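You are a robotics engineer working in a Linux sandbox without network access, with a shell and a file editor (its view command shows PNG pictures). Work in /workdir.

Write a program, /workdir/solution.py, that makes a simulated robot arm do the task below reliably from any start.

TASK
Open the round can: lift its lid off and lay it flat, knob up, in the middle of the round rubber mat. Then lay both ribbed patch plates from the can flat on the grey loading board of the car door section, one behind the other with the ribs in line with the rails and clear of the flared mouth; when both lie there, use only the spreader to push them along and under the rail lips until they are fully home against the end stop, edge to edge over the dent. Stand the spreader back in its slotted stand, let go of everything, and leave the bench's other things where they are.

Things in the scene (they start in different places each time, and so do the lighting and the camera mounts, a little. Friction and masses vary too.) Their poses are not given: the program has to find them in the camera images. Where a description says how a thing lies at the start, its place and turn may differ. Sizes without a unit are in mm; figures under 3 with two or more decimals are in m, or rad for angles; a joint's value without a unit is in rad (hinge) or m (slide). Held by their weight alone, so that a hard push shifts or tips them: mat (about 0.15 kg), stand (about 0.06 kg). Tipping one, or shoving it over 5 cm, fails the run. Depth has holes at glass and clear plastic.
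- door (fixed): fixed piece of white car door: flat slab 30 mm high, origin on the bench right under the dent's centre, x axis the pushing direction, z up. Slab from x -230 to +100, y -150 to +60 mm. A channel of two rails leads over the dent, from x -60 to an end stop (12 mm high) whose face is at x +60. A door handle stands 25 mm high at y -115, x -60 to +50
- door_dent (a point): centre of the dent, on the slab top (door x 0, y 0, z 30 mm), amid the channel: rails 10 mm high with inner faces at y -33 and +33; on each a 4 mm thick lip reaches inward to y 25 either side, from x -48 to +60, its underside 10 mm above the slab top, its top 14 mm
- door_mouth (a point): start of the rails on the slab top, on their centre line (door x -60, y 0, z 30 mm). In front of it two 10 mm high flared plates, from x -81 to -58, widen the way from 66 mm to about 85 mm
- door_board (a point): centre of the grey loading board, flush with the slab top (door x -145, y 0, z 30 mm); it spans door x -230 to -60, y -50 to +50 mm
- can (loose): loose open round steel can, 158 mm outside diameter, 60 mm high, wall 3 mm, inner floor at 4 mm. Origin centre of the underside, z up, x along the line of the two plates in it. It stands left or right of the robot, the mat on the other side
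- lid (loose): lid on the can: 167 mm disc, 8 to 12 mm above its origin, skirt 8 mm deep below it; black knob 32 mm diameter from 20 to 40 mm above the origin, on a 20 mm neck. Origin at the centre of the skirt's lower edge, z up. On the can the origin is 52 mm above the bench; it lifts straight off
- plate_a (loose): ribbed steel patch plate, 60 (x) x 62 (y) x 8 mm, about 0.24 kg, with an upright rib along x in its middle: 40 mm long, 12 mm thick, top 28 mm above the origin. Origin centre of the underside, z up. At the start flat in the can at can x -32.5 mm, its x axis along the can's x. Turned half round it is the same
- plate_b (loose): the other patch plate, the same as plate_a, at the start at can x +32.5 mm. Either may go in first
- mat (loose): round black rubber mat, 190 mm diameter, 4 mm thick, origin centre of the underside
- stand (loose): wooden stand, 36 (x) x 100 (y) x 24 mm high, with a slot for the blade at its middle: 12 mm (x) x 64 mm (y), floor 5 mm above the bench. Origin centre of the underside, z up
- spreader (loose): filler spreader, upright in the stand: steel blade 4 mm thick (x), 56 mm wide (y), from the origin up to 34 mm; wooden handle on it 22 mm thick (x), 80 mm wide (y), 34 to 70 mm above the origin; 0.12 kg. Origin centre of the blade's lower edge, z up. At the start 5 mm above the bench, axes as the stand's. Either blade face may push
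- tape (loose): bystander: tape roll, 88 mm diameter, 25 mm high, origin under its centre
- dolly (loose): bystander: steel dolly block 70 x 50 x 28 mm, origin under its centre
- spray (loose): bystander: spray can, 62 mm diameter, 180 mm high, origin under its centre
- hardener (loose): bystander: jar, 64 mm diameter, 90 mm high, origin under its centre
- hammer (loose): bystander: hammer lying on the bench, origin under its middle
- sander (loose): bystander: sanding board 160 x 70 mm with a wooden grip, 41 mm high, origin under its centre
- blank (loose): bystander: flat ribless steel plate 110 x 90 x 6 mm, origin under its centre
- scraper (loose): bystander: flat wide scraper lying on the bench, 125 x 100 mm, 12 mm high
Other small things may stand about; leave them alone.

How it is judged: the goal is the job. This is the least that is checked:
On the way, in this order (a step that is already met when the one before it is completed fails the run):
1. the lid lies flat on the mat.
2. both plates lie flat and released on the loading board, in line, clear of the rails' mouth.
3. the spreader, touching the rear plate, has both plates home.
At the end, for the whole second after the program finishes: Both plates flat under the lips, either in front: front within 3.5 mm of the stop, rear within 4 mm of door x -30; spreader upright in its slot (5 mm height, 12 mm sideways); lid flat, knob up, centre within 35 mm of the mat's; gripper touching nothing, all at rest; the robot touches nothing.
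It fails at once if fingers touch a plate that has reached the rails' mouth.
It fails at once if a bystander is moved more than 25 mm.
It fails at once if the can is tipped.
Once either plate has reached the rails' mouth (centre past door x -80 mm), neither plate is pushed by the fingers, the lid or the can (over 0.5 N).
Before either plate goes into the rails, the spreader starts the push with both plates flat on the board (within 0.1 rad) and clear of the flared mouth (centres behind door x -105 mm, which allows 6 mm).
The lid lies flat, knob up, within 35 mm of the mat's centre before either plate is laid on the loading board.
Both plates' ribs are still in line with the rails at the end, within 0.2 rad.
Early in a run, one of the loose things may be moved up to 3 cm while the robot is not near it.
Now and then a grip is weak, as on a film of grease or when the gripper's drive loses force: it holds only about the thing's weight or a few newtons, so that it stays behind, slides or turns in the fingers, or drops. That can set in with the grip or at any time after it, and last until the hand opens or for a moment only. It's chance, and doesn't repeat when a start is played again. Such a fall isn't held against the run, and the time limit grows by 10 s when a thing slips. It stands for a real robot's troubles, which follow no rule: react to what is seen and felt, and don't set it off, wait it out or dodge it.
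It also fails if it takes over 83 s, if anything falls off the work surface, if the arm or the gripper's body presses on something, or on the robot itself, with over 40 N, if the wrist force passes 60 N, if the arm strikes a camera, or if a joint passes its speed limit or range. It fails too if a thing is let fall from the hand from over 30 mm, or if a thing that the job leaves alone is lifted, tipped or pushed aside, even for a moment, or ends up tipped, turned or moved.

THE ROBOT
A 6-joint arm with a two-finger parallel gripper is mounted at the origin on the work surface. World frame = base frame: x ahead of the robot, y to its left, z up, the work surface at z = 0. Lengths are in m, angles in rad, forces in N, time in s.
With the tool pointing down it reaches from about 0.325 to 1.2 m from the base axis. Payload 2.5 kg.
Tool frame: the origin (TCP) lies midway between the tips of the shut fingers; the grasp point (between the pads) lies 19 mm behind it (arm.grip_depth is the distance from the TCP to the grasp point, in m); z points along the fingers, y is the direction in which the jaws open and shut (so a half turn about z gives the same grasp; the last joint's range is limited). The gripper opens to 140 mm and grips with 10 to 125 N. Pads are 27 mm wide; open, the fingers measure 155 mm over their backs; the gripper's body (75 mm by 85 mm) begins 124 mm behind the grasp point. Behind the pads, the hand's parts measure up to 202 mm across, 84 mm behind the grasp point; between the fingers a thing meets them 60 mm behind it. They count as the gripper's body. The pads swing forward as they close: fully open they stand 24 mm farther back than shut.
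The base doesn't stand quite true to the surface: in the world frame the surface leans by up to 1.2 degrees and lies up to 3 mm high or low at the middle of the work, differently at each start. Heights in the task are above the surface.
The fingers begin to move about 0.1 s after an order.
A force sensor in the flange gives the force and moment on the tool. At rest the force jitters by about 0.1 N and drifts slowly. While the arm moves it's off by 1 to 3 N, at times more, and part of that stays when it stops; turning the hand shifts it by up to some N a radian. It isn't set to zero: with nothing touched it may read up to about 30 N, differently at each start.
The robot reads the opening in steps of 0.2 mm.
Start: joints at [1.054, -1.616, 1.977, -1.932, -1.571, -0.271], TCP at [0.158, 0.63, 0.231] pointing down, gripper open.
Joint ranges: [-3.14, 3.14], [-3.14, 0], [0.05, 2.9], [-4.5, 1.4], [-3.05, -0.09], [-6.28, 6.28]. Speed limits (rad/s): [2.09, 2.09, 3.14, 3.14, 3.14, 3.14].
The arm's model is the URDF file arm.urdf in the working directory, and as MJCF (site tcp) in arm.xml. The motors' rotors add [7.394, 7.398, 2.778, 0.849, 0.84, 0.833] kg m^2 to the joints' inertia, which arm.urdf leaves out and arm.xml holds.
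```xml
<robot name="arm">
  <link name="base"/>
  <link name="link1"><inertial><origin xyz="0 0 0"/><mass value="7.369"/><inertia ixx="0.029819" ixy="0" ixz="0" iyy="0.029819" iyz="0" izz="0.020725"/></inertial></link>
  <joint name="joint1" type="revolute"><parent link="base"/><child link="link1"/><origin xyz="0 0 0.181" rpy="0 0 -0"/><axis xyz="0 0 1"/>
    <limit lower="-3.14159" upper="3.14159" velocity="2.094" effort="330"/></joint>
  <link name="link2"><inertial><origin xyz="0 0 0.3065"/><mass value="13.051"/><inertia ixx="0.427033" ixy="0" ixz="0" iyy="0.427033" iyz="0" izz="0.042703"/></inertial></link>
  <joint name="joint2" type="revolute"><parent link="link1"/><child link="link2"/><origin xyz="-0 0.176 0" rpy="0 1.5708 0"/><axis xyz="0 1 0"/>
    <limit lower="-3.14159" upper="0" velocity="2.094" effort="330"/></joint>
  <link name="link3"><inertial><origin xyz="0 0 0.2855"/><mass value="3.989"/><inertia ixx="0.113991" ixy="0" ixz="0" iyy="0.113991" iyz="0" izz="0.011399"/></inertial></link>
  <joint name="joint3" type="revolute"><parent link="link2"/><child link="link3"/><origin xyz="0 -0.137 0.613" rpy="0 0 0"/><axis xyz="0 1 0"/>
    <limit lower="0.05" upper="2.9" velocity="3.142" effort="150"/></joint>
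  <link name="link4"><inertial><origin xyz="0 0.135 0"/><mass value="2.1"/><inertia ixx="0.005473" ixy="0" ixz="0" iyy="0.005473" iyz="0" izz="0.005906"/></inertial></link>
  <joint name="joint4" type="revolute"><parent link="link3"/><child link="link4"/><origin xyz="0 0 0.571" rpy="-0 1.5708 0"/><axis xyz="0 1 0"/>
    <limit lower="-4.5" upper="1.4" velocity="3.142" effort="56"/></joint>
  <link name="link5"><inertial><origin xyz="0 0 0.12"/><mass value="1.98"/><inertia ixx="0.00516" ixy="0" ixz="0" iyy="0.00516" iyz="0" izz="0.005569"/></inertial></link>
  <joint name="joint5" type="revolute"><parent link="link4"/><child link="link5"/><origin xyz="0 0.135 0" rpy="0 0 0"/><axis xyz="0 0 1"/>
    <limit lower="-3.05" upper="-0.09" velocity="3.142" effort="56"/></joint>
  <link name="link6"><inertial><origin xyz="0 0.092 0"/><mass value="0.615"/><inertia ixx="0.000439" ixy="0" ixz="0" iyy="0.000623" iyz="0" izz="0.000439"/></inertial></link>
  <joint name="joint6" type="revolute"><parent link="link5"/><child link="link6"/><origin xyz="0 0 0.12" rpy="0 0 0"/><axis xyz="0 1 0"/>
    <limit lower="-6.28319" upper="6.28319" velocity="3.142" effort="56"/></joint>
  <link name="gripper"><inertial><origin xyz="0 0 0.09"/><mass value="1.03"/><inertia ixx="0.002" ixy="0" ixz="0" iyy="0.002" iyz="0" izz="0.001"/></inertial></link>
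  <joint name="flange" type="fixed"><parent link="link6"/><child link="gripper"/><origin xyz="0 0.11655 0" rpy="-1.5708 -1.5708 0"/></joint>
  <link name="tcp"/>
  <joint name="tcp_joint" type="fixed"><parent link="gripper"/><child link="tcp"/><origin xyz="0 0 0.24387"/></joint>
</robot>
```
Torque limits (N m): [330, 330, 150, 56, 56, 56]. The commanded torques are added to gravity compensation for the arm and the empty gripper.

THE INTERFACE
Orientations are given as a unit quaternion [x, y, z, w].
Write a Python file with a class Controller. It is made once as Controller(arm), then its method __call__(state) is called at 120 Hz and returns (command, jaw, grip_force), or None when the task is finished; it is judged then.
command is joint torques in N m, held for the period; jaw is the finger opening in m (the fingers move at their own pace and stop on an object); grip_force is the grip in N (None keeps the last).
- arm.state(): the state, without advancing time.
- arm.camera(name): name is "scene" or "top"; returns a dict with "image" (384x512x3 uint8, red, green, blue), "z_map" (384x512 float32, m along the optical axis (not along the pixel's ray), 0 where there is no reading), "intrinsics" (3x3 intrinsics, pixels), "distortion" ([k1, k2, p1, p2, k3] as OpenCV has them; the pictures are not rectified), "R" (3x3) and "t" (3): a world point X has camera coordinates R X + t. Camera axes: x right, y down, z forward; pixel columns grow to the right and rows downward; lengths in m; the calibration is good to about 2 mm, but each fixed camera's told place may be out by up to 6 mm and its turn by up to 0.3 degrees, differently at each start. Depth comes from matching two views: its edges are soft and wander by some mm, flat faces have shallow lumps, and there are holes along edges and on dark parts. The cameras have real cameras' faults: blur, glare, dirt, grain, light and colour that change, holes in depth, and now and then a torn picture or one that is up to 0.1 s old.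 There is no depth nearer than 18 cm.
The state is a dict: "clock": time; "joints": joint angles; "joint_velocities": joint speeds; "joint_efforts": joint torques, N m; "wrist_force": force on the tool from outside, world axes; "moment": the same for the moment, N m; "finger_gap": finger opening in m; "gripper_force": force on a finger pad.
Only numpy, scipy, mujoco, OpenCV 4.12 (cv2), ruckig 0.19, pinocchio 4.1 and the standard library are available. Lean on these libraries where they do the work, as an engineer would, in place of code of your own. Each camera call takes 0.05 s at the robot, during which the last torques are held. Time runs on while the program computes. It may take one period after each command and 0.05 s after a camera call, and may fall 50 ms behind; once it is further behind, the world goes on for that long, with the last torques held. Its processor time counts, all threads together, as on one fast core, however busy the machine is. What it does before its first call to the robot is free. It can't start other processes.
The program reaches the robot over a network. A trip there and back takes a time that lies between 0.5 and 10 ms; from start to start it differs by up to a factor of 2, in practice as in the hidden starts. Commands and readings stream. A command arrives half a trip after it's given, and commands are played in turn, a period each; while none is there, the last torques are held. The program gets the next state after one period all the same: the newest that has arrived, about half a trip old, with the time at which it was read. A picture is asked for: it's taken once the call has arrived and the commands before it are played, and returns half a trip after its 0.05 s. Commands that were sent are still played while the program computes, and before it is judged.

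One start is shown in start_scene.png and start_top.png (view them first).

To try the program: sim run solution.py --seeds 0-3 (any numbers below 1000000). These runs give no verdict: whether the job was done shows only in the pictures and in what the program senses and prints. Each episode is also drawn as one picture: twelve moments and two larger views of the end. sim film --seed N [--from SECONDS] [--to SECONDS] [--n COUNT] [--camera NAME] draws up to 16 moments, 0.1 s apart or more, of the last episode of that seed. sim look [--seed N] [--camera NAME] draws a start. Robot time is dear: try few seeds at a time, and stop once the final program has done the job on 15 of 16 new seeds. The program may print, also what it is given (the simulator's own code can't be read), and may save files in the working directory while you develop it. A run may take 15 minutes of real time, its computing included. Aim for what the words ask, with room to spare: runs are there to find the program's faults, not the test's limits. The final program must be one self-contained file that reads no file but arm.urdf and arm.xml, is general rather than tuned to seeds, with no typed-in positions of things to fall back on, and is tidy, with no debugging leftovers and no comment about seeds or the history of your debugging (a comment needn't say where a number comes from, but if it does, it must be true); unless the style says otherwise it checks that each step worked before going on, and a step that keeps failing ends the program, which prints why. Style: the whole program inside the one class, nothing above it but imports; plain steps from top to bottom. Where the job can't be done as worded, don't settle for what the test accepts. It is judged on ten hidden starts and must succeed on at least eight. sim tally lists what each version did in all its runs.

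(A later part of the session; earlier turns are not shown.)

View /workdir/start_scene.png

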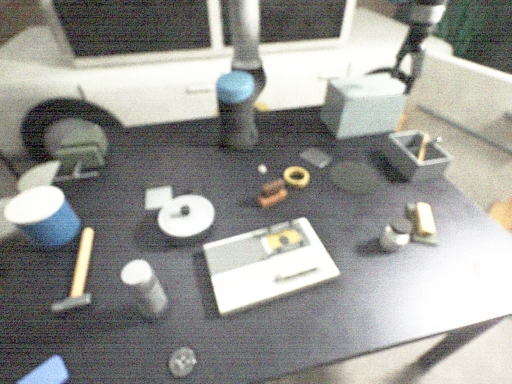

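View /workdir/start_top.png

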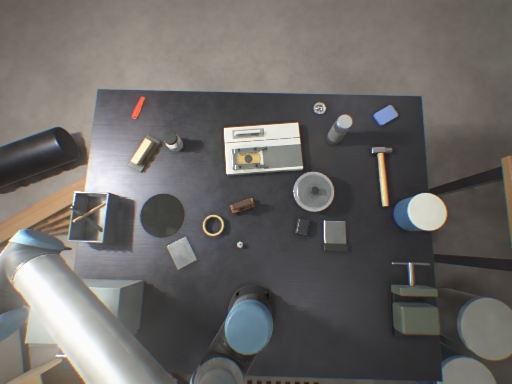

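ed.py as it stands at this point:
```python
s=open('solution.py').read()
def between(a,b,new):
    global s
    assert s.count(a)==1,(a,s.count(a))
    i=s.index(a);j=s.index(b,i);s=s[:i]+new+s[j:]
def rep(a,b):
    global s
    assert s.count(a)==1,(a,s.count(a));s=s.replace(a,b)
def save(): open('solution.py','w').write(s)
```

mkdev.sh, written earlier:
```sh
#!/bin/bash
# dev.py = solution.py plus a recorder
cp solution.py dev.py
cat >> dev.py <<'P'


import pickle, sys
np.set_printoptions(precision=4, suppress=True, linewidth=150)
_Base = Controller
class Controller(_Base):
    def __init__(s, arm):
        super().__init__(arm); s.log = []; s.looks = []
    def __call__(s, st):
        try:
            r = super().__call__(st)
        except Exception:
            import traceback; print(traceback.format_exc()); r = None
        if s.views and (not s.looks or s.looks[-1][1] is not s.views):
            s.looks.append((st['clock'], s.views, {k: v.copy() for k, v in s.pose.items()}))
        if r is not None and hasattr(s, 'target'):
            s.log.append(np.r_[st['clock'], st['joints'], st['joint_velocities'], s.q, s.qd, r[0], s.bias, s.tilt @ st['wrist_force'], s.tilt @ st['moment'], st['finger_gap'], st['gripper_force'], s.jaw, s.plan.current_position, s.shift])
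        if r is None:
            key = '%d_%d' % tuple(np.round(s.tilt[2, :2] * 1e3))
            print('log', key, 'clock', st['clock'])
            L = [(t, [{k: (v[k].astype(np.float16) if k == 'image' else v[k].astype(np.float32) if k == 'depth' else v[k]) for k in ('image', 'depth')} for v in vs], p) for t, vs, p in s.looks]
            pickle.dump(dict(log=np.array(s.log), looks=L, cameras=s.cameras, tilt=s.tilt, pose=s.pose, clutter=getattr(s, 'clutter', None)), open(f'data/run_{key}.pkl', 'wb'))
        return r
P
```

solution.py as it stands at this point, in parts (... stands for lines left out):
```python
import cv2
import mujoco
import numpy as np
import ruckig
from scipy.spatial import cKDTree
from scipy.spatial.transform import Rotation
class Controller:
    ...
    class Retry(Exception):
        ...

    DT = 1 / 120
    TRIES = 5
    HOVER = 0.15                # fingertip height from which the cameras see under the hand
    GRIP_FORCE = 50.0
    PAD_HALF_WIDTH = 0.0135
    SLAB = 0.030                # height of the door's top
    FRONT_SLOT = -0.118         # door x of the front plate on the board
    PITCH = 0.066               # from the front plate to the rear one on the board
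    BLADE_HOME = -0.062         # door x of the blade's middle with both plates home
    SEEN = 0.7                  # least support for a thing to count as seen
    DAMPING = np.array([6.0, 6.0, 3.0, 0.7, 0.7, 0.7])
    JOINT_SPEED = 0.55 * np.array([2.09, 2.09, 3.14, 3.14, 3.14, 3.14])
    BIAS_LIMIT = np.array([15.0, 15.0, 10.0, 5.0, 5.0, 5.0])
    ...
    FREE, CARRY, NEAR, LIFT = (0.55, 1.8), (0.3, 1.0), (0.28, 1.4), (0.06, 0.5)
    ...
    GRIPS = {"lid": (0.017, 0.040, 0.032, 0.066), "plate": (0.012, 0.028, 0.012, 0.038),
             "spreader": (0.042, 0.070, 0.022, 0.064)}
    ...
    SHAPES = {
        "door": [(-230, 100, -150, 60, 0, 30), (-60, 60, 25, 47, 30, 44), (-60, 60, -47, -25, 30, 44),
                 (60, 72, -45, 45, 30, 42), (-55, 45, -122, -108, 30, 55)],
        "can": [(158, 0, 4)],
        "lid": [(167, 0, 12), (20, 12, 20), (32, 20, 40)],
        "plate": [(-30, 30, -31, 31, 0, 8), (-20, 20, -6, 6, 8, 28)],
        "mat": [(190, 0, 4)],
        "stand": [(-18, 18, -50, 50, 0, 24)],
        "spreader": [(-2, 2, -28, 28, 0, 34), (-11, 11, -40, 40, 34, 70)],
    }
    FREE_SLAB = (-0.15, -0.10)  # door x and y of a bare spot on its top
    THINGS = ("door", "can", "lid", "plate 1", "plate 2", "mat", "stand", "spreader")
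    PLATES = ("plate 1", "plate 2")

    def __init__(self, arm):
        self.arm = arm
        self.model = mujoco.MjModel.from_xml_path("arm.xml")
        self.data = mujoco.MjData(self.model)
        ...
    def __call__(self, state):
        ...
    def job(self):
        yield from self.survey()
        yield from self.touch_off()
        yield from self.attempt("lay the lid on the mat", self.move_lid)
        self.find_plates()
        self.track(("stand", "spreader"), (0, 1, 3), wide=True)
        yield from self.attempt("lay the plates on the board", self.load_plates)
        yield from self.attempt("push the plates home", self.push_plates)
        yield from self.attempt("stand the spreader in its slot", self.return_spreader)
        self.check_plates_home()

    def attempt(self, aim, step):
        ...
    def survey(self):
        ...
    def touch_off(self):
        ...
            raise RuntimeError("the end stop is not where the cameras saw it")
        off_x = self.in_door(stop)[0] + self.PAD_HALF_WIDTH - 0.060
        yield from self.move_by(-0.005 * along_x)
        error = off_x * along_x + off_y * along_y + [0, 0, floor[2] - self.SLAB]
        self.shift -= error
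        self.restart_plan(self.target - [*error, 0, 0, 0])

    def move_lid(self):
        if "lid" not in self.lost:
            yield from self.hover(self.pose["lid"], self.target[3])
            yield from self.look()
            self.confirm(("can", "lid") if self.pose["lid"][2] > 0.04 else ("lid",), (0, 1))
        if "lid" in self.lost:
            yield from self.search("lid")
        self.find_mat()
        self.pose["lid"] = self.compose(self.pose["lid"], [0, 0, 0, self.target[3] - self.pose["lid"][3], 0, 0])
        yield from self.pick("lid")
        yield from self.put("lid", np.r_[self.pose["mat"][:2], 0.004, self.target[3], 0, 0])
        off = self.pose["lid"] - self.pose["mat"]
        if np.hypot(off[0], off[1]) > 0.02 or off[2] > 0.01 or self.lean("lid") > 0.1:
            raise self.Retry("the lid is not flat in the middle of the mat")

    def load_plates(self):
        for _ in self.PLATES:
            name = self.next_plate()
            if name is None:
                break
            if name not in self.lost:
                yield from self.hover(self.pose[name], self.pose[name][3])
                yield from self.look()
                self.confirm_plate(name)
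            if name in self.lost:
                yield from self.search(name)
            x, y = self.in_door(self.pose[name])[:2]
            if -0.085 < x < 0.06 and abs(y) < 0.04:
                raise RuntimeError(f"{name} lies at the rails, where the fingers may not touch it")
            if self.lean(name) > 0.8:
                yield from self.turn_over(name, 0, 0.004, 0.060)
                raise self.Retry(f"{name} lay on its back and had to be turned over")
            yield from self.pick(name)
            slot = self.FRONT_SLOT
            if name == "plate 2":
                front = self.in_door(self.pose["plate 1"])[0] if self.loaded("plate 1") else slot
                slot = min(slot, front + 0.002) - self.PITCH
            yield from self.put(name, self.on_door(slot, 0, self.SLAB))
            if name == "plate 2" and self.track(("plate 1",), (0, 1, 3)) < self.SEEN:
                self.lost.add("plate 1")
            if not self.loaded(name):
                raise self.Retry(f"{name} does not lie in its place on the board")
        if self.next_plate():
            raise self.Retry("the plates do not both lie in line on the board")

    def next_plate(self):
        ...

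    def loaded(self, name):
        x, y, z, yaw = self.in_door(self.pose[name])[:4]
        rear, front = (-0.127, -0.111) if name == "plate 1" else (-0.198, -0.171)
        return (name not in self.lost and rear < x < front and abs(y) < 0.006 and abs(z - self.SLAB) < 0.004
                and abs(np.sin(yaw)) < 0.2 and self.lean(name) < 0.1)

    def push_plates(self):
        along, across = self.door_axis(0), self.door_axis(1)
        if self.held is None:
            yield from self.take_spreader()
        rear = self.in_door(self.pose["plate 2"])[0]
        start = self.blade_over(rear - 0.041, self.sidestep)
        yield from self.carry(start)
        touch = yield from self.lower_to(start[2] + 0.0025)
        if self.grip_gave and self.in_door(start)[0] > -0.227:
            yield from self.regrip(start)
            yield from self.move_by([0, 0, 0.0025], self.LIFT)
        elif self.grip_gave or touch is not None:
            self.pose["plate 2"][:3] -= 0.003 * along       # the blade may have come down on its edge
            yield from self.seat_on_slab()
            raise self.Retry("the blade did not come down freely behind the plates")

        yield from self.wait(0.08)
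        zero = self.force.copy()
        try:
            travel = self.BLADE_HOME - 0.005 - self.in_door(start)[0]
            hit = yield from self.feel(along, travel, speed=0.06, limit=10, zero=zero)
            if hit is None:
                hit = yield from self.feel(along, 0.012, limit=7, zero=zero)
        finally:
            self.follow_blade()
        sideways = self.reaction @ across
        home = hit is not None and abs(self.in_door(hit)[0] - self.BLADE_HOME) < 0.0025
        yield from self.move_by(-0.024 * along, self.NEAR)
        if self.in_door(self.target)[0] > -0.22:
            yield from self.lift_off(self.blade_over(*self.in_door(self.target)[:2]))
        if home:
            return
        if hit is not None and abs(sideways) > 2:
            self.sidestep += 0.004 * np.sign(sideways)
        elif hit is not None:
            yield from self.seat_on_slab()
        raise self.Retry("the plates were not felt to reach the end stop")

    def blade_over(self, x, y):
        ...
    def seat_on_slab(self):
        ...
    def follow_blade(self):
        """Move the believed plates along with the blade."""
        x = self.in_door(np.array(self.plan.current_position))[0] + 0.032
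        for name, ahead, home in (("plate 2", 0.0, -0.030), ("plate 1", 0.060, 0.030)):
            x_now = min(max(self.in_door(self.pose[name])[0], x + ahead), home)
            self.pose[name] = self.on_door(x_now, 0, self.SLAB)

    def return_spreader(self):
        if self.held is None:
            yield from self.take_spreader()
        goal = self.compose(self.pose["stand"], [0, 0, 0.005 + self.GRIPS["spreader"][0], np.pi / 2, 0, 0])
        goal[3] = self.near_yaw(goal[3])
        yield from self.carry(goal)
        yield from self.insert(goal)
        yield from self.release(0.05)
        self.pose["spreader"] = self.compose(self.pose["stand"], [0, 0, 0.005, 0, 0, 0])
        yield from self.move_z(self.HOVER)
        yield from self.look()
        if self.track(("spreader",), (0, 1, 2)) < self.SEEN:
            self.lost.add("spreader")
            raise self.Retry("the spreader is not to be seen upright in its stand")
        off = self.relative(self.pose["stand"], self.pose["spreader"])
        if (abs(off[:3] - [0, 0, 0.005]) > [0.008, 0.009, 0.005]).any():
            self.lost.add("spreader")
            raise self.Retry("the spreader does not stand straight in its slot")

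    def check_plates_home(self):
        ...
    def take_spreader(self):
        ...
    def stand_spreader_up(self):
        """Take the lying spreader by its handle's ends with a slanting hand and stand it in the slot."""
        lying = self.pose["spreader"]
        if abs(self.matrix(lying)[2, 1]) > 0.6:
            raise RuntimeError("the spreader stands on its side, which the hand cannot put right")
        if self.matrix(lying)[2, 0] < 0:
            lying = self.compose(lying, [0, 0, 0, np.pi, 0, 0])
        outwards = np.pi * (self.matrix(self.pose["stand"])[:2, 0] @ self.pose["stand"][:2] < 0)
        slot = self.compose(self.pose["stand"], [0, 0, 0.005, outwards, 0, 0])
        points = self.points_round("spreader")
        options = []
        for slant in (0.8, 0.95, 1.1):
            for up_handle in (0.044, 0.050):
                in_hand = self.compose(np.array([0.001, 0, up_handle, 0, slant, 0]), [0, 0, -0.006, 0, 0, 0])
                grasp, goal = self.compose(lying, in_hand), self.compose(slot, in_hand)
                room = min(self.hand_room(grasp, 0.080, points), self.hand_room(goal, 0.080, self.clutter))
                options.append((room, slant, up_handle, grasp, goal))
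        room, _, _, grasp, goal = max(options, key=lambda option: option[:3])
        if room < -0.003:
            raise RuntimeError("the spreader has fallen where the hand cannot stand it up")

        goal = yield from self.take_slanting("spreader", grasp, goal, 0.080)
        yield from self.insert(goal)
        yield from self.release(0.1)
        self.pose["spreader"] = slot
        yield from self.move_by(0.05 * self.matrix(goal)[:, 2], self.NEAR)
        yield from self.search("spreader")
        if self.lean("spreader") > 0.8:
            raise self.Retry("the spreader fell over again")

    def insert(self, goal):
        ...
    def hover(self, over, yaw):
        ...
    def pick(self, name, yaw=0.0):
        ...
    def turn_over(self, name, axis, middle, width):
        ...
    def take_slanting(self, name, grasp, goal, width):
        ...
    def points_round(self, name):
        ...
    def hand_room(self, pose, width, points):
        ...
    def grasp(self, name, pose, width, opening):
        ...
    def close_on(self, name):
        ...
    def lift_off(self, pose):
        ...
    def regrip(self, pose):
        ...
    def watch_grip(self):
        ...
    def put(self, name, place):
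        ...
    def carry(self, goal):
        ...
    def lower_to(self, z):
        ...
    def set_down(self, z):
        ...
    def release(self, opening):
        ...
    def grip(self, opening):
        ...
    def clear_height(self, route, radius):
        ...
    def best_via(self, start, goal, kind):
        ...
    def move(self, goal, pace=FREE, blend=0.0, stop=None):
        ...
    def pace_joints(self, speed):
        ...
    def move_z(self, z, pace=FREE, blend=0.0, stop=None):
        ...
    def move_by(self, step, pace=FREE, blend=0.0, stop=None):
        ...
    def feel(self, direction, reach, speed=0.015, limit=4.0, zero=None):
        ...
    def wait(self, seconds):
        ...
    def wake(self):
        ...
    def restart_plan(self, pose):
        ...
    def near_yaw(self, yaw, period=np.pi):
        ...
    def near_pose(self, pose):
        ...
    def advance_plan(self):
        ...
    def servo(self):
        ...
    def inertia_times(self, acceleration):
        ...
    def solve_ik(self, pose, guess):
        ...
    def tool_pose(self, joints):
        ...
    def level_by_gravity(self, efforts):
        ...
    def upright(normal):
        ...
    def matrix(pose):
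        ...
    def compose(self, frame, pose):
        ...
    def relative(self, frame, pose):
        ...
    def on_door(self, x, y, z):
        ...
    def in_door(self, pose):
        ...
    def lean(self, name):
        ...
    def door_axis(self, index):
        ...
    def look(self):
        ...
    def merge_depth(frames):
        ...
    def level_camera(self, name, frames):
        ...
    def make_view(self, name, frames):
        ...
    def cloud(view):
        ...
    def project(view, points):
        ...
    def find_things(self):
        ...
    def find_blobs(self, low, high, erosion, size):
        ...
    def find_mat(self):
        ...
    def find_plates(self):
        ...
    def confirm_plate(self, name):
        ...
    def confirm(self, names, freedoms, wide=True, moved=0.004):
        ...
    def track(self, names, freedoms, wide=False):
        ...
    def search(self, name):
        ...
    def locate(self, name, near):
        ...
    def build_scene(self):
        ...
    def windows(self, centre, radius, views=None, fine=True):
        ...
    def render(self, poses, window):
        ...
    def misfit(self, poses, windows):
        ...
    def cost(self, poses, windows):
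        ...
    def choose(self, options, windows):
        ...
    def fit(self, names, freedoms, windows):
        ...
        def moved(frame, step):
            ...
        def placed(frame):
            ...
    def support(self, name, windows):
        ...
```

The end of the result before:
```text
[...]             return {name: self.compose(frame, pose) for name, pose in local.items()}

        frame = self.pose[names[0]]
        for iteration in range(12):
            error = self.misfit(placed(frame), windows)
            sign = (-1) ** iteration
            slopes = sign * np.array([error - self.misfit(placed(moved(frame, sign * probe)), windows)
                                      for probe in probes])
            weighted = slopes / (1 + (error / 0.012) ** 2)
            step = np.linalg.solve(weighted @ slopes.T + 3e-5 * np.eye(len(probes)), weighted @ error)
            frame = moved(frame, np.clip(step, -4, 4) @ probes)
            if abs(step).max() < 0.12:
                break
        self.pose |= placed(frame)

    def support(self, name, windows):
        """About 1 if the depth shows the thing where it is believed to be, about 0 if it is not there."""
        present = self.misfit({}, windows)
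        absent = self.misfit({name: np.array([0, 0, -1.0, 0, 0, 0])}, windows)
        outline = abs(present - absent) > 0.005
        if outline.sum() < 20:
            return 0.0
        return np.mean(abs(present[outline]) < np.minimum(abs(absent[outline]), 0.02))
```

```bash
cd /workdir; cat > edit7.py <<'E'
from ed import *
rep('''        self.track(("stand", "spreader"), (0, 1, 3), wide=True)
''','''        self.confirm(("stand", "spreader"), (0, 1, 3), moved=0.0)
''')
rep('''        if self.in_door(self.target)[0] > -0.22:
            yield from self.lift_off(self.blade_over(*self.in_door(self.target)[:2]))
        if home:
''','''        if home:
''')
rep('''        if self.held is None:
            yield from self.take_spreader()
        goal = self.compose(self.pose["stand"]''','''        if self.held is None:
            yield from self.take_spreader()
        else:
            yield from self.lift_off(self.blade_over(*self.in_door(self.target)[:2]))
        goal = self.compose(self.pose["stand"]''')
rep('''            raise self.Retry("the spreader fell over again")''','''            self.lost.add("spreader")
            raise self.Retry("the spreader fell over again")''')
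rep("    def move_lid(self):\n",'    def move_lid(self):\n        """Check where lid and mat are now, and lay the one on the other."""\n')
rep("    def load_plates(self):\n",'    def load_plates(self):\n        """Lay the plates in line on the board, the front one first."""\n')
rep("    def push_plates(self):\n",'    def push_plates(self):\n        """Lower the blade behind the rear plate and push until the end stop is felt where it should be."""\n')
rep("    def return_spreader(self):\n",'    def return_spreader(self):\n        """Stand the spreader in its slot, let go and see that it stays upright."""\n')
rep('''    FREE_SLAB = (-0.15, -0.10)  # door x and y of a bare spot on its top
''','')
rep('''    FRONT_SLOT =''','''    FREE_SLAB = (-0.15, -0.10)  # door x and y of a bare spot on its top
    FRONT_SLOT =''')
save()
s=open('mkdev.sh').read()
s=s.replace("    def inject(s, st): pass\n","""    def inject(s, st): pass
    def track(s, names, *a, **k):
        b = s.pose[names[0]].copy(); r = super().track(names, *a, **k)
        print(' ', round(s.state['clock'], 1), 'track', names, np.round((s.pose[names[0]] - b)[:3] * 1e3, 1), round(r, 2), np.round(s.in_door(s.pose[names[0]])[:4], 4) if 'plate' in names[0] else ''); return r
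    def locate(s, n, near):
        try: super().locate(n, near)
        finally: print('  located', n, s.pose[n])
    def set_down(s, z):
        r = yield from super().set_down(z); print('  down', s.held, round(r, 4)); return r
    def follow_blade(s):
        super().follow_blade(); print('  blade', s.in_door(s.target)[:2], s.reaction)
""").replace("s.grip_is_firm()","(not s.grip_gave)")
open('mkdev.sh','w').write(s)
E
python edit7.py; sed -n 305,700p solution.py; rm data/run*; ./mkdev.sh; sim run dev.py --seeds 20-27 > r.txt; cat r.txt | grep -v drawn
```

```text
        if seen < 0.5 or abs(self.in_door(self.pose["plate 1"])[0] - 0.030) > 0.008:
            raise RuntimeError("the plates were felt to be home, but the cameras do not show them there")

    # ------------------------------------------------------------------ the spreader

    def take_spreader(self):
        """Grip the upright spreader across its handle, standing it up first if it has fallen."""
        if "spreader" not in self.lost:
            yield from self.hover(self.pose["spreader"], self.pose["spreader"][3] + np.pi / 2)
            yield from self.look()
            self.confirm(("stand", "spreader"), (0, 1, 3))
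        if "spreader" in self.lost:
            yield from self.search("spreader")
        if self.lean("spreader") > 2.3:
            yield from self.turn_over("spreader", 1, 0.050, 0.080)
            yield from self.search("spreader")
        if self.lean("spreader") > 0.8:
            yield from self.stand_spreader_up()
        off = self.pose["spreader"] - self.pose["stand"]
        if np.linalg.norm(off[:3]) < 0.012 and self.lean("spreader") < 0.05:
            self.pose["spreader"][2] = 0.005
            self.pose["stand"][:2] = self.pose["spreader"][:2]      # the blade is known to fit in here
        yield from self.pick("spreader", np.pi / 2)

    def stand_spreader_up(self):
        """Take the lying spreader by its handle's ends with a slanting hand and stand it in the slot."""
        lying = self.pose["spreader"]
        if abs(self.matrix(lying)[2, 1]) > 0.6:
            raise RuntimeError("the spreader stands on its side, which the hand cannot put right")
        if self.matrix(lying)[2, 0] < 0:
            lying = self.compose(lying, [0, 0, 0, np.pi, 0, 0])
        outwards = np.pi * (self.matrix(self.pose["stand"])[:2, 0] @ self.pose["stand"][:2] < 0)
        slot = self.compose(self.pose["stand"], [0, 0, 0.005, outwards, 0, 0])
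        points = self.points_round("spreader")
        options = []
        for slant in (0.8, 0.95, 1.1):
            for up_handle in (0.044, 0.050):
                in_hand = self.compose(np.array([0.001, 0, up_handle, 0, slant, 0]), [0, 0, -0.006, 0, 0, 0])
                grasp, goal = self.compose(lying, in_hand), self.compose(slot, in_hand)
                room = min(self.hand_room(grasp, 0.080, points), self.hand_room(goal, 0.080, self.clutter))
                options.append((room, slant, up_handle, grasp, goal))
        room, _, _, grasp, goal = max(options, key=lambda option: option[:3])
        if room < -0.003:
            raise RuntimeError("the spreader has fallen where the hand cannot stand it up")

        goal = yield from self.take_slanting("spreader", grasp, goal, 0.080)
        yield from self.insert(goal)
        yield from self.release(0.1)
        self.pose["spreader"] = slot
        yield from self.move_by(0.05 * self.matrix(goal)[:, 2], self.NEAR)
        yield from self.search("spreader")
        if self.lean("spreader") > 0.8:
            self.lost.add("spreader")
            raise self.Retry("the spreader fell over again")

    def insert(self, goal):
        """Lower the blade into the slot, feeling about for it if it lands on the stand."""
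        axes = self.matrix(self.pose["stand"])
        for x, y in ((0, 0), (0, 6), (0, -6), (4, 4), (-4, -4), (4, -4), (-4, 4), (0, 12), (0, -12)):
            place = goal[:3] + axes @ [x, y, 0] / 1000
            yield from self.move([*place[:2], *self.target[2:]], self.NEAR)
            early = yield from self.set_down(goal[2])
            if early < 0.014:
                return
            yield from self.move_by([0, 0, 0.004], self.NEAR)
        yield from self.move([*goal[:2], *self.target[2:]], self.NEAR)
        yield from self.set_down(goal[2])

    # ------------------------------------------------------------------ handling

    def hover(self, over, yaw):
        """Bring the empty hand above a place."""
        clear = self.clear_height([self.target[:2], over[:2]], 0.1) + 0.025
        height = max(self.HOVER, clear)
        if self.target[2] < clear:
            yield from self.move_z(height, blend=max(0.005, height - clear))
        yield from self.move([*over[:2], height, self.near_yaw(yaw), 0, 0])

    def pick(self, name, yaw=0.0):
        """Grip a thing from above, with the jaws turned by `yaw` from its y axis."""
        tip, _, width, opening = self.GRIPS[name.split()[0]]
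        if self.lean(name) > 0.8:
            raise RuntimeError(f"{name} has fallen over and cannot be gripped from above")
        yield from self.grasp(name, self.compose(self.pose[name], [0, 0, tip, yaw, 0, 0]), width, opening)

    def turn_over(self, name, axis, middle, width):
        """Take a thing lying on its back by the ends of one axis and roll it over on the bare slab."""
        frame = self.matrix(self.pose[name])
        centre = self.pose[name][:3] + middle * frame[:, 2]
        facing = np.cross(frame[:, axis], [0, 0, 1])
        facing *= 1 if facing @ frame[:, 2] > 0 else -1
        points = self.points_round(name)
        for slant in (0.7, 0.5, 0.3, 0.15, 0.0):
            grasp = self.compose(np.r_[centre, np.arctan2(facing[1], facing[0]), slant, 0], [0, 0, -0.012, 0, 0, 0])
            if abs(frame[2, axis]) < 0.4 and self.hand_room(grasp, width, points) > -0.002:
                break
        else:
            raise RuntimeError(f"the {name} has fallen where the hand cannot turn it over")
        goal = self.on_door(*self.FREE_SLAB, self.SLAB + 0.016)
        goal[3:] = np.arctan2(-goal[1], -goal[0]), -1.1, 0
        goal = yield from self.take_slanting(name, grasp, goal, width)
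        yield from self.set_down(goal[2])
        yield from self.release(width + 0.03)
        yield from self.wait(0.2)
        yield from self.move_by(0.06 * self.matrix(goal)[:, 2], self.NEAR)
        self.pose[name] = np.r_[goal[:3], 0, 0, 0]
        self.lost.add(name)

    def take_slanting(self, name, grasp, goal, width):
        """Grip a thing at one tool pose and bring it to above another. Returns the latter as the hand has it."""
        used = yield from self.grasp(name, grasp, width, width + 0.018)
        goal = self.compose(goal, self.relative(grasp, used))
        goal[3] = self.near_yaw(goal[3], 2 * np.pi)
        height = max(self.clear_height([used[:2], goal[:2]], 0.1) + 0.05, 0.14)
        yield from self.move_z(height, self.CARRY, blend=0.01)
        yield from self.move([*goal[:2], height, *goal[3:]], self.CARRY)
        return goal

    def points_round(self, name):
        """What the latest views show near a thing, without the thing itself and the bench."""
        pose = self.pose[name]
        points = np.vstack([self.cloud(view)[view["usable"] & (view["height"] > 0.012)] for view in self.views])
        points = points[np.linalg.norm(points - pose[:3], axis=1) < 0.3]
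        boxes = np.array(self.SHAPES[name.split()[0]]) / 1000
        local = (points - pose[:3]) @ self.matrix(pose)
        own = ((local > boxes[:, ::2].min(axis=0) - 0.008) & (local < boxes[:, 1::2].max(axis=0) + 0.008)).all(axis=1)
        return np.vstack([points[~own], self.clutter])

    def hand_room(self, pose, width, points):
        """Least distance of the open hand from some points, and of the wrist from its inner limit of reach."""
        # Pads, finger links, body and wrist: half size in x, inner and outer y, and span back from the tips.
        half_x, inner, outer, front, back = np.transpose([
            (0.014, width / 2 + 0.004, width / 2 + 0.018, 0.006, 0.08), (0.022, 0, 0.1, 0.08, 0.15),
            (0.043, 0, 0.06, 0.14, 0.25), (0.065, 0, 0.065, 0.25, 0.44)])
        x, y, z = ((points - pose[:3]) @ self.matrix(pose)).T[..., None]
        gaps = np.max([abs(x) - half_x, inner - abs(y), abs(y) - outer, front - z, z - back], axis=0)
        wrist = pose[:3] + 0.36 * self.matrix(pose)[:, 2]
        return min(np.partition(gaps.min(axis=1), 3)[3], np.hypot(*wrist[:2]) - 0.325)

    def grasp(self, name, pose, width, opening):
        """Approach a tool pose along the fingers, grip what is there and lift it clear. Returns the pose used."""
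        pose = self.near_pose(pose)
        back = self.matrix(pose)[:, 2]
        tip, top = self.GRIPS[name.split()[0]][:2]
        reach = top - tip + 0.004
        above = pose + np.r_[reach * back, 0, 0, 0]
        self.jaw = opening
        if np.linalg.norm(above[:2] - self.target[:2]) > 0.04:
            yield from self.hover(above, pose[3])
        yield from self.move([*above[:2], self.target[2], *above[3:]], blend=0.001)
        for gap in (opening, width + 0.009):
            yield from self.grip(gap)
            yield from self.move(above, self.NEAR)
            if (yield from self.feel(-back, reach, speed=0.045, limit=8)) is None:
                break
            yield from self.move(above, self.NEAR)
        else:
            self.lost.add(name)
            raise self.Retry(f"the fingers met something on the way down to the {name}")
        self.width = width
        yield from self.close_on(name)
        yield from self.lift_off(pose)
        return pose

    def close_on(self, name):
        yield from self.grip(0.0)
        self.held_gap, self.grip_gave = self.state["finger_gap"], False
        if abs(self.held_gap - self.width + 0.002) > 0.005:
            yield from self.grip(self.width + 0.025)
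            self.lost.add(name)
            raise self.Retry(f"the jaws did not close properly on the {name}")
        self.held = name

    def lift_off(self, pose):
        """Lift the held thing off its seat at a tool pose; if the grip gives, go back and grip anew."""
        clear = pose + np.r_[0.02 * self.matrix(pose)[:, 2], 0, 0, 0]
        for _ in range(3):
            if not (yield from self.move(clear, self.LIFT, blend=0.004, stop=lambda: self.grip_gave)):
                return
            yield from self.move(self.plan.current_position)
            yield from self.regrip(pose)
        yield from self.move(clear, self.LIFT, blend=0.004)

    def regrip(self, pose):
        """Set the held thing down at a tool pose, open the jaws and close them on it again."""
        name = self.held
        print(f"{self.state['clock']:.1f} s: the grip on the {name} has given; gripping anew")
        yield from self.move([*pose[:2], self.target[2], *pose[3:]], self.LIFT)
        yield from self.lower_to(pose[2])
        yield from self.release(self.width + 0.014)
        yield from self.move(pose, self.LIFT)
        yield from self.close_on(name)

    def watch_grip(self):
        """A weakening grip shows as less force on the pads, a lost thing as closing jaws."""
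        if self.held is None:
            return
        change = self.state["finger_gap"] - self.held_gap
        self.grip_gave |= self.state["gripper_force"] < 0.88 * self.GRIP_FORCE or abs(change) > 0.001
        if change < -0.005:
            name, self.held = self.held, None
            self.target = np.array(self.plan.current_position)
            self.pose[name] = np.r_[self.target[:2], 0.02, 0, 0, 0]
            self.lost.add(name)
            raise self.Retry(f"the {name} slipped out of the fingers")

    def put(self, name, place):
        """Carry the held thing to a place, set it down, let go and see where it lies."""
        tip, _, width, _ = self.GRIPS[name.split()[0]]
        goal = np.array([*place[:2], place[2] + tip, self.near_yaw(place[3]), 0, 0])
        yield from self.carry(goal)
        early = yield from self.set_down(goal[2])
        yield from self.release(width + 0.024)
        self.pose[name] = np.array(place)
        yield from self.move_z(self.HOVER)
        yield from self.look()
        if self.track((name,), (0, 1) if name == "lid" else (0, 1, 3)) < self.SEEN or abs(early) > 0.004:
            yield from self.search(name)

    def carry(self, goal):
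        """Lift the held thing and take it to above the tool pose `goal`."""
        kind = self.held.split()[0]
        via = self.best_via(self.target[:2], goal[:2], kind)
        radius = 0.095 if kind == "lid" else 0.07
        height = self.clear_height([self.target[:2], via, goal[:2]], radius) + self.GRIPS[kind][0]
        height = max(height, self.target[2])
        half_turn = (self.target[3] + goal[3]) / 2
        yield from self.move_z(height, self.CARRY, blend=0.006)
        yield from self.move([*via, height, half_turn, 0, 0], self.CARRY, blend=0.07)
        yield from self.move([*goal[:2], height, *goal[3:]], self.CARRY, blend=0.002)

    def lower_to(self, z):
        """Lower the held thing to tool height z, slowly wherever it might touch if it has slid.

        Returns the tool's pose at a touch, or None."""
        tip, top = self.GRIPS[self.held.split()[0]][:2]
        yield from self.move_z(min(self.target[2], z + top - tip), self.NEAR)
        return (yield from self.feel([0, 0, -1], self.target[2] - z, speed=0.035))

    def set_down(self, z):
        """Lower until the held thing touches, as it should at tool height z. Returns how much higher it did."""
        touch = yield from self.lower_to(z + 0.002)
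        if touch is None:
            touch = yield from self.feel([0, 0, -1], 0.009)
        return (self.target if touch is None else touch)[2] - z

    def release(self, opening):
        """Let go. The spreader balances on a thin edge, so it first settles between barely parted pads."""
        name, self.held = self.held, None
        if name == "spreader":
            yield from self.move_by([0, 0, 0.0002], self.LIFT)
            yield from self.wait(0.15)
            for self.jaw in np.linspace(self.held_gap - 0.002, self.width + 0.0015, 36):
                yield
            yield from self.wait(0.45)
        yield from self.grip(opening)

    def grip(self, opening):
        """Work the jaws and wait until they stand still."""
        self.jaw = opening
        gaps = []
        while abs(self.state["finger_gap"] - opening) > 0.002 and len(gaps) < 300:
            gaps.append(self.state["finger_gap"])
            if len(gaps) > 30 and np.ptp(gaps[-12:]) < 0.0003:
                break
            yield

    def clear_height(self, route, radius):
        """Lowest height at which something of a given radius passes over everything along a route."""
        tree = cKDTree(np.vstack([np.linspace(a, b, 25) for a, b in zip(route, route[1:])]))
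        passing = tree.query(self.clutter[:, :2])[0]
        # A spare margin is kept, except from things that are just as near at the route's ends.
        at_ends = cKDTree([route[0], route[-1]]).query(self.clutter[:, :2])[0]
        near = passing < np.clip(at_ends - 0.005, radius, radius + 0.03)
        tops = [0.06, *(self.clutter[near, 2] + 0.008)]
        for name, top in (("spreader", 0.07), ("lid", 0.04)):
            if name != self.held and tree.query(self.pose[name][:2])[0] < radius + 0.03:
                tops.append(self.pose[name][2] + top)
        return max(tops) + 0.016

    def best_via(self, start, goal, kind):
        """Midpoint of a short route that passes over as little as possible that a fall could upset."""
< truncated lines 283-343 >
...   def move_by(self, step, pace=FREE, blend=0.0, stop=None):
        return (yield from self.move(self.target + [*step, 0, 0, 0], pace, blend, stop))

    def feel(self, direction, reach, speed=0.015, limit=4.0, zero=None):
        """Creep along a direction until something resists. Returns the tool's pose there, or None."""
        direction = np.array(direction, float)
        if zero is None:
            yield from self.wait(0.08)
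            zero = self.force.copy()
        if not (yield from self.move_by(reach * direction, (speed, 0.5),
                                        stop=lambda: (zero - self.force) @ direction > limit)):
            return None
        touch, self.reaction = self.tool_pose(self.state["joints"]), self.force - zero
        here = np.array(self.plan.current_position)
        here[:3] += direction * ((touch - here)[:3] @ direction)
        yield from self.move(here, (0.05, 2.5))
        return touch

    def wait(self, seconds):
        for _ in range(round(seconds / self.DT)):
            yield

    def wake(self):
        """Take up control again from wherever the resting arm is."""
        self.q, self.qd, self.bias = np.array(self.state["joints"]), np.zeros(6), np.zeros(6)
        pose = self.tool_pose(self.q)
        pose[3] += 2 * np.pi * np.round((self.target[3] - pose[3]) / (2 * np.pi))
        self.restart_plan(pose)
        self.resting = False

    def restart_plan(self, pose):
        self.target = np.round(pose, 6)
        self.plan.current_position = self.plan.target_position = self.target
        self.plan.current_velocity = self.plan.current_acceleration = [0.0] * 6

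    def near_yaw(self, yaw, period=np.pi):
        """The equivalent yaw nearest to the present one that does not wind up the last joint."""
        yaw = self.target[3] + (yaw - self.target[3] + period / 2) % period - period / 2
        return yaw if abs(yaw) < 4.8 else yaw - np.sign(yaw) * period

    def near_pose(self, pose):
        """The tool pose giving the same grasp whose yaw is nearest to the present one."""
        yaw = self.near_yaw(pose[3])
        return np.r_[pose[:3], yaw, pose[4:] * np.sign(np.cos(yaw - pose[3]))]

    def advance_plan(self):
        try:
            self.plan.synchronization = ruckig.Synchronization.Phase
            result = self.planner.update(self.plan, self.plan_out)
        except ruckig.RuckigError:           # axes that are all but still cannot always be synchronised
            self.plan.synchronization = ruckig.Synchronization.No
            result = self.planner.update(self.plan, self.plan_out)
        self.plan_out.pass_to_input(self.plan)
        self.arrived = result == ruckig.Result.Finished
seed 20: ran (57.8 s, 1.72 s of it while the program computed)
  peaks (forces smoothed over 0.04 s; joint_speed as a share of its limit): {'wrist_N': 18.02, 'joint_speed': 0.55}
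  printed:
      0.1 track ('can', 'lid') [1.8 0.  0. ] 0.91 
      0.1 track ('stand', 'spreader') [0.2 3.4 0. ] 0.84 
      11.3 track ('can', 'lid') [-0.4 -0.1  0. ] 0.9 
      down lid 0.0003
      19.6 track ('lid',) [ 2.6 -2.3  0. ] 0.97 
      19.6 track ('can',) [-0.2 -0.1  0. ] 0.87 
      19.6 track ('stand', 'spreader') [-0.1  1.   0. ] 0.84 
      22.0 track ('can', 'plate 2', 'plate 1') [0.  0.4 0. ] 0.95 
      22.0 track ('plate 1',) [0.1 1.6 0. ] 0.95 [-0.3821  0.234   0.004  -0.9323]
      down plate 1 0.0044
      28.3 track ('plate 1',) [ 0.8 -0.8  0. ] 0.99 [-0.1188 -0.0008  0.03    0.0496]
      located plate 1 [ 0.6892 -0.0853  0.0292 -1.4957  0.      0.    ]
      32.5 track ('can', 'plate 2') [-0.4  0.2  0. ] 0.92 
      32.5 track ('plate 2',) [-0.3  1.9  0. ] 0.93 [-0.3431  0.1822  0.004  -0.9323]
      down plate 2 0.0003
      38.9 track ('plate 2',) [-1.  -1.3  0. ] 1.0 [-0.1853  0.001   0.03    0.0533]
      38.9 track ('plate 1',) [0.3 0.8 0. ] 0.96 [-0.1182 -0.0006  0.0292 -3.0867]
      40.3 track ('stand', 'spreader') [0.8 0.  0. ] 0.89 
      blade [-0.0615 -0.    ] [ 0.7955 -7.2062 -0.9874]
      down spreader 0.0002
      56.1 track ('spreader',) [ 1.9  0.7 -0.5] 0.85 
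      56.1 track ('plate 1', 'plate 2') [ 1.4 -0.4  0. ] 0.96 [ 0.0296 -0.0014  0.03    0.    ]
    Job done.
    log -11_13 clock 56.1167
seed 21: ran (56.57 s, 1.16 s of it while the program computed)
  peaks (forces smoothed over 0.04 s; joint_speed as a share of its limit): {'wrist_N': 16.19, 'joint_speed': 0.55}
  printed:
      0.1 track ('can', 'lid') [-0.7 -3.4  0. ] 0.93 
      0.1 track ('stand', 'spreader') [-0.6 -1.   0. ] 0.91 
      10.9 track ('can', 'lid') [-0.9 -1.7  0. ] 0.95 
      down lid 0.0003
      19.1 track ('lid',) [ 0.3 -0.2  0. ] 0.98 
      19.1 track ('can',) [ 0.2 -0.1  0. ] 0.89 
      19.1 track ('stand', 'spreader') [-0.2 -0.2  0. ] 0.89 
      21.8 track ('can', 'plate 2', 'plate 1') [-0.3 -1.3  0. ] 0.95 
      21.8 track ('plate 1',) [0.6 0.1 0. ] 0.98 [ 0.2131  0.1876  0.004  -1.5181]
      down plate 1 0.0002
      28.8 track ('plate 1',) [-0.1  0.8  0. ] 1.0 [-0.1172  0.0001  0.03    0.0044]
      30.9 track ('can', 'plate 2') [-0.1 -1.4  0. ] 0.74 
      30.9 track ('plate 2',) [ 2.5 -0.9  0. ] 0.78 [ 0.2156  0.1207  0.004  -1.5181]
      down plate 2 0.0003
      38.0 track ('plate 2',) [-0.7  1.3  0. ] 0.97 [-0.1827  0.0007  0.03    0.049 ]
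      38.0 track ('plate 1',) [-0.4  0.5  0. ] 0.98 [-0.1167  0.0006  0.03   -0.0384]
      39.4 track ('stand', 'spreader') [-0.7 -1.   0. ] 0.87 
      blade [-0.062 -0.   ] [-0.327  -7.2268 -0.8652]
      down spreader 0.0002
      54.9 track ('spreader',) [ 0.6 -1.5  0. ] 0.88 
      54.9 track ('plate 1', 'plate 2') [ 0.2 -0.2  0. ] 0.97 [ 0.0298 -0.0002  0.03    0.    ]
    Job done.
    log 18_9 clock 54.9083
seed 22: ran (54.53 s, 1.35 s of it while the program computed)
  peaks (forces smoothed over 0.04 s; joint_speed as a share of its limit): {'wrist_N': 14.7, 'joint_speed': 0.55}
  printed:
      0.1 track ('can', 'lid') [-0.5 -0.8  0. ] 0.95 
      0.1 track ('stand', 'spreader') [-3.  -1.5  0. ] 0.83 
      10.8 track ('can', 'lid') [ 0.3 -0.4  0. ] 0.97 
      down lid 0.0003
      19.0 track ('lid',) [-0.9  1.8  0. ] 0.98 
      19.0 track ('can',) [-0.1 -0.6  0. ] 0.94 
      19.0 track ('stand', 'spreader') [ 0.1 -0.9  0. ] 0.87 
      21.3 track ('can', 'plate 2', 'plate 1') [ 0.3 -0.6  0. ] 0.97 
      21.3 track ('plate 1',) [ 0.8 -0.2  0. ] 0.97 [-0.4055  0.1174  0.004  -0.5826]
      down plate 1 0.0003
      28.1 track ('plate 1',) [-0.8  1.9  0. ] 0.98 [-0.1162  0.0009  0.03   -0.0663]
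      29.4 track ('can', 'plate 2') [ 0.  -0.7  0. ] 0.95 
      29.4 track ('plate 2',) [ 0.6 -1.2  0. ] 0.98 [-0.3522  0.0818  0.004  -0.5826]
      down plate 2 0.0002
      35.7 track ('plate 2',) [-1.3 -0.2  0. ] 0.97 [-0.1843  0.0013  0.03   -0.0415]
      35.7 track ('plate 1',) [-0.4  1.1  0. ] 0.98 [-0.1152  0.0014  0.03   -0.0396]
      37.3 track ('stand', 'spreader') [-1.1  1.1  0. ] 0.91 
      blade [-0.0621  0.    ] [-0.3942 -7.3691 -0.511 ]
      down spreader 0.0003
      52.8 track ('spreader',) [-2.3  0.6 -0.2] 0.89 
      52.8 track ('plate 1', 'plate 2') [0.3 0.  0. ] 0.98 [ 0.0299 -0.0003  0.03    0.    ]
    Job done.
    log 9_6 clock 52.7917
seed 23: ran (56.02 s, 1.58 s of it while the program computed)
  peaks (forces smoothed over 0.04 s; joint_speed as a share of its limit): {'wrist_N': 15.44, 'joint_speed': 0.54}
  printed:
      0.1 track ('can', 'lid') [-1.6 -3.2  0. ] 0.95 
      0.1 track ('stand', 'spreader') [ 0.8 -1.1  0. ] 0.81 
      10.9 track ('can', 'lid') [-0.1 -0.   0. ] 0.96 
      down lid 0.0002
      18.9 track ('lid',) [-0.1 -0.1  0. ] 0.97 
      18.9 track ('can',) [ 0.4 -0.4  0. ] 0.94 
      18.9 track ('stand', 'spreader') [-0.1 -0.1  0. ] 0.8 
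      21.1 track ('can', 'plate 2', 'plate 1') [ 0.4 -0.5  0. ] 0.88 
      21.1 track ('plate 1',) [ 1.1 -0.7  0. ] 0.85 [0.2257 0.1906 0.004  1.2834]
      down plate 1 0.0002
      28.2 track ('plate 1',) [-1.  -0.2  0. ] 0.98 [-0.1184  0.0009  0.03    0.023 ]
      29.9 track ('can', 'plate 2') [ 0.4 -0.5  0. ] 0.95 
      29.9 track ('plate 2',) [ 1.2 -0.7  0. ] 0.96 [0.2441 0.2528 0.004  1.2834]
      down plate 2 0.0002
      37.2 track ('plate 2',) [-0.3 -0.3  0. ] 0.99 [-0.1843  0.0002  0.03   -0.0103]
      37.2 track ('plate 1',) [0.6 0.5 0. ] 0.95 [-0.1177  0.0004  0.03   -0.0205]
      38.7 track ('stand', 'spreader') [0.4 0.1 0. ] 0.81 
      blade [-0.0618  0.    ] [-0.3303 -7.3597 -0.5119]
      down spreader 0.0002
      54.0 track ('spreader',) [ 0.3  1.  -1.4] 0.85 
      54.0 track ('plate 1', 'plate 2') [1.  0.5 0. ] 0.98 [ 0.0307 -0.0009  0.03    0.    ]
    Job done.
    log -7_11 clock 54.05
seed 24: ran (57.63 s, 1.17 s of it while the program computed)
  peaks (forces smoothed over 0.04 s; joint_speed as a share of its limit): {'wrist_N': 20.38, 'joint_speed': 0.54}
  printed:
      0.1 track ('can', 'lid') [ 1.1 -1.2  0. ] 0.93 
      0.1 track ('stand', 'spreader') [-0.9  1.1  0. ] 0.89 
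      10.8 track ('can', 'lid') [-0.3 -0.4  0. ] 0.94 
      down lid 0.0003
      20.2 track ('lid',) [1.2 0.2 0. ] 0.99 
      20.2 track ('can',) [-0.4  0.4  0. ] 0.9 
      20.2 track ('stand', 'spreader') [-0.4 -0.1  0. ] 0.88 
      22.7 track ('can', 'plate 2', 'plate 1') [-0.5  0.2  0. ] 0.95 
      22.7 track ('plate 1',) [-0.3  0.8  0. ] 0.93 [0.3432 0.0533 0.004  0.6474]
      down plate 1 0.0002
      30.1 track ('plate 1',) [-0.5  0.9  0. ] 0.99 [-0.1171  0.0005  0.03   -0.0221]
      31.9 track ('can', 'plate 2') [-0.1  0.   0. ] 0.93 
      31.9 track ('plate 2',) [ 0.7 -0.6  0. ] 0.94 [0.3937 0.0914 0.004  0.6474]
      down plate 2 0.0004
      39.5 track ('plate 2',) [1.4 1.1 0. ] 0.99 [-0.1829 -0.0014  0.03    0.0129]
      39.5 track ('plate 1',) [ 0.  -1.1  0. ] 0.93 [-0.1182  0.0005  0.03   -0.0105]
      40.8 track ('stand', 'spreader') [-0.7  0.9  0. ] 0.85 
      blade [-0.0619  0.    ] [ 0.3016 -7.2344 -1.2314]
      down spreader 0.0001
      55.9 track ('spreader',) [-1.2  0.6 -1.4] 0.92 
      55.9 track ('plate 1', 'plate 2') [0.6 0.1 0. ] 0.95 [ 0.0301 -0.0006  0.03    0.    ]
    Job done.
    log -12_-16 clock 55.9167
seed 25: ran (58.29 s, 1.07 s of it while the program computed)
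  peaks (forces smoothed over 0.04 s; joint_speed as a share of its limit): {'wrist_N': 18.78, 'joint_speed': 0.55}
  printed:
      0.1 track ('can', 'lid') [-0.6  6.1  0. ] 0.91 
      0.1 track ('stand', 'spreader') [-1.5  3.2  0. ] 0.81 
      10.6 track ('can', 'lid') [-0.2  0.8  0. ] 0.91 
      down lid 0.0004
      20.0 track ('lid',) [ 0.7 -2.   0. ] 0.98 
      20.0 track ('can',) [-1. -0.  0.] 0.88 
      20.0 track ('stand', 'spreader') [-0.9  0.5  0. ] 0.82 
      22.9 track ('can', 'plate 2', 'plate 1') [-0.7  0.4  0. ] 0.93 
      22.9 track ('plate 1',) [1.4 0.4 0. ] 0.94 [-0.5134  0.239   0.004  -1.5832]
      down plate 1 0.0004
      30.1 track ('plate 1',) [0.4 0.1 0. ] 0.98 [-0.1179 -0.0005  0.03   -0.052 ]
      32.6 track ('can', 'plate 2') [-0.9  0.2  0. ] 0.87 
      32.6 track ('plate 2',) [-0.9 -0.4  0. ] 0.89 [-0.5145  0.1764  0.004  -1.5832]
      down plate 2 0.0003
      40.1 track ('plate 2',) [-0.9  0.9  0. ] 0.98 [-0.1829  0.0007  0.03    0.037 ]
      40.1 track ('plate 1',) [-0.2 -1.1  0. ] 0.97 [-0.119  -0.0001  0.03   -0.088 ]
      41.4 track ('stand', 'spreader') [-1.4  1.   0. ] 0.86 
      blade [-0.0612 -0.    ] [ 1.0188 -7.1621 -0.9403]
      down spreader 0.0001
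      56.6 track ('spreader',) [-1.6  1.5 -1.6] 0.9 
      56.6 track ('plate 1', 'plate 2') [-0.6 -1.2  0. ] 0.95 [0.0289 0.0008 0.03   0.    ]
    Job done.
    log 16_6 clock 56.5917
seed 26: ran (56.52 s, 2.04 s of it while the program computed)
  peaks (forces smoothed over 0.04 s; joint_speed as a share of its limit): {'wrist_N': 24.47, 'joint_speed': 0.54}
  printed:
      0.1 track ('can', 'lid') [-2.7 -0.7  0. ] 0.96 
      0.1 track ('stand', 'spreader') [-1.4 -0.9  0. ] 0.87 
      10.3 track ('can', 'lid') [-0.1  0.2  0. ] 0.97 
       * 16.18 firm False lid 38.0 0.0297 [ 0.548 -0.372  0.045]
      down lid 0.0038
      18.0 track ('lid',) [ 1.5 -3.   0. ] 0.97 
      18.0 track ('can',) [0.3 0.5 0. ] 0.94 
      18.0 track ('stand', 'spreader') [ 0.  -0.7  0. ] 0.9 
      20.2 track ('can', 'plate 2', 'plate 1') [0.2 0.5 0. ] 0.86 
      20.2 track ('plate 1',) [ 3.6 -2.7  0. ] 0.92 [0.204  0.0659 0.004  0.7297]
       * 22.54 firm True plate 1 52.1 0.0091 [0.571 0.216 0.016]
       * 23.7 firm False plate 1 37.3 0.01 [0.571 0.169 0.103]
      down plate 1 0.0054
      26.9 track ('plate 1',) [ 1.4 -1.9  0. ] 0.99 [-0.12   -0.0013  0.03   -0.0453]
      located plate 1 [ 0.6679 -0.1039  0.0292 -1.487   0.      0.    ]
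      30.3 track ('can', 'plate 2') [0.2 0.3 0. ] 0.95 
      30.3 track ('plate 2',) [-0.3  1.5  0. ] 0.94 [0.257  0.1127 0.004  0.7297]
       * 32.6 firm True plate 2 52.0 0.0091 [0.524 0.261 0.016]
      down plate 2 0.0002
      38.0 track ('plate 2',) [ 0.1 -1.3  0. ] 1.0 [-0.1856 -0.      0.03   -0.0092]
      38.0 track ('plate 1',) [-0.   1.5  0. ] 1.0 [-0.1188 -0.0005  0.0292  3.0846]
      39.4 track ('stand', 'spreader') [-0.4 -0.3  0. ] 0.86 
      blade [-0.0612 -0.    ] [ 1.1314 -7.1386 -0.7274]
      down spreader 0.0002
      54.8 track ('spreader',) [-1.2  1.1 -0.1] 0.88 
      54.8 track ('plate 1', 'plate 2') [-1.   1.6  0. ] 0.96 [0.0317 0.0008 0.03   0.    ]
    Job done.
    log 4_7 clock 54.8083
seed 27: ran (57.18 s, 1.08 s of it while the program computed)
  peaks (forces smoothed over 0.04 s; joint_speed as a share of its limit): {'wrist_N': 22.83, 'joint_speed': 0.55}
  printed:
      0.1 track ('can', 'lid') [-0.6  0.6  0. ] 0.93 
      0.1 track ('stand', 'spreader') [-1.3  2.7  0. ] 0.77 
      10.8 track ('can', 'lid') [-0.5  1.6  0. ] 0.95 
      down lid 0.0002
      19.1 track ('lid',) [1.2 2.9 0. ] 0.96 
      19.1 track ('can',) [-0.3  0.5  0. ] 0.92 
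      19.1 track ('stand', 'spreader') [ 0.3 -0.8  0. ] 0.74 
      21.5 track ('can', 'plate 2', 'plate 1') [0.2 1.3 0. ] 1.0 
      21.5 track ('plate 1',) [-0.2  2.4  0. ] 0.99 [0.3458 0.0597 0.004  1.1683]
      down plate 1 0.0002
      29.0 track ('plate 1',) [-0.4  0.6  0. ] 0.98 [-0.1175  0.0005  0.03    0.0827]
      30.8 track ('can', 'plate 2') [0.3 1.3 0. ] 0.99 
      30.8 track ('plate 2',) [-0.3  0.3  0. ] 1.0 [0.3692 0.1194 0.004  1.1683]
      down plate 2 0.0002
      38.6 track ('plate 2',) [-1.7  0.7  0. ] 0.98 [-0.1835  0.0018  0.03   -0.0095]
      38.6 track ('plate 1',) [0.4 0.6 0. ] 0.96 [-0.1168  0.0001  0.03    0.1179]
      40.0 track ('stand', 'spreader') [-0.4  1.6  0. ] 0.8 
      blade [-0.0613 -0.    ] [-0.1593 -7.1059 -0.9843]
      down spreader 0.0001
      55.5 track ('spreader',) [-0.2  2.1 -2.2] 0.83 
      55.5 track ('plate 1', 'plate 2') [0.3 0.7 0. ] 0.95 [ 0.0307 -0.0002  0.03    0.    ]
    Job done.
    log -12_-12 clock 55.525
8 run
```

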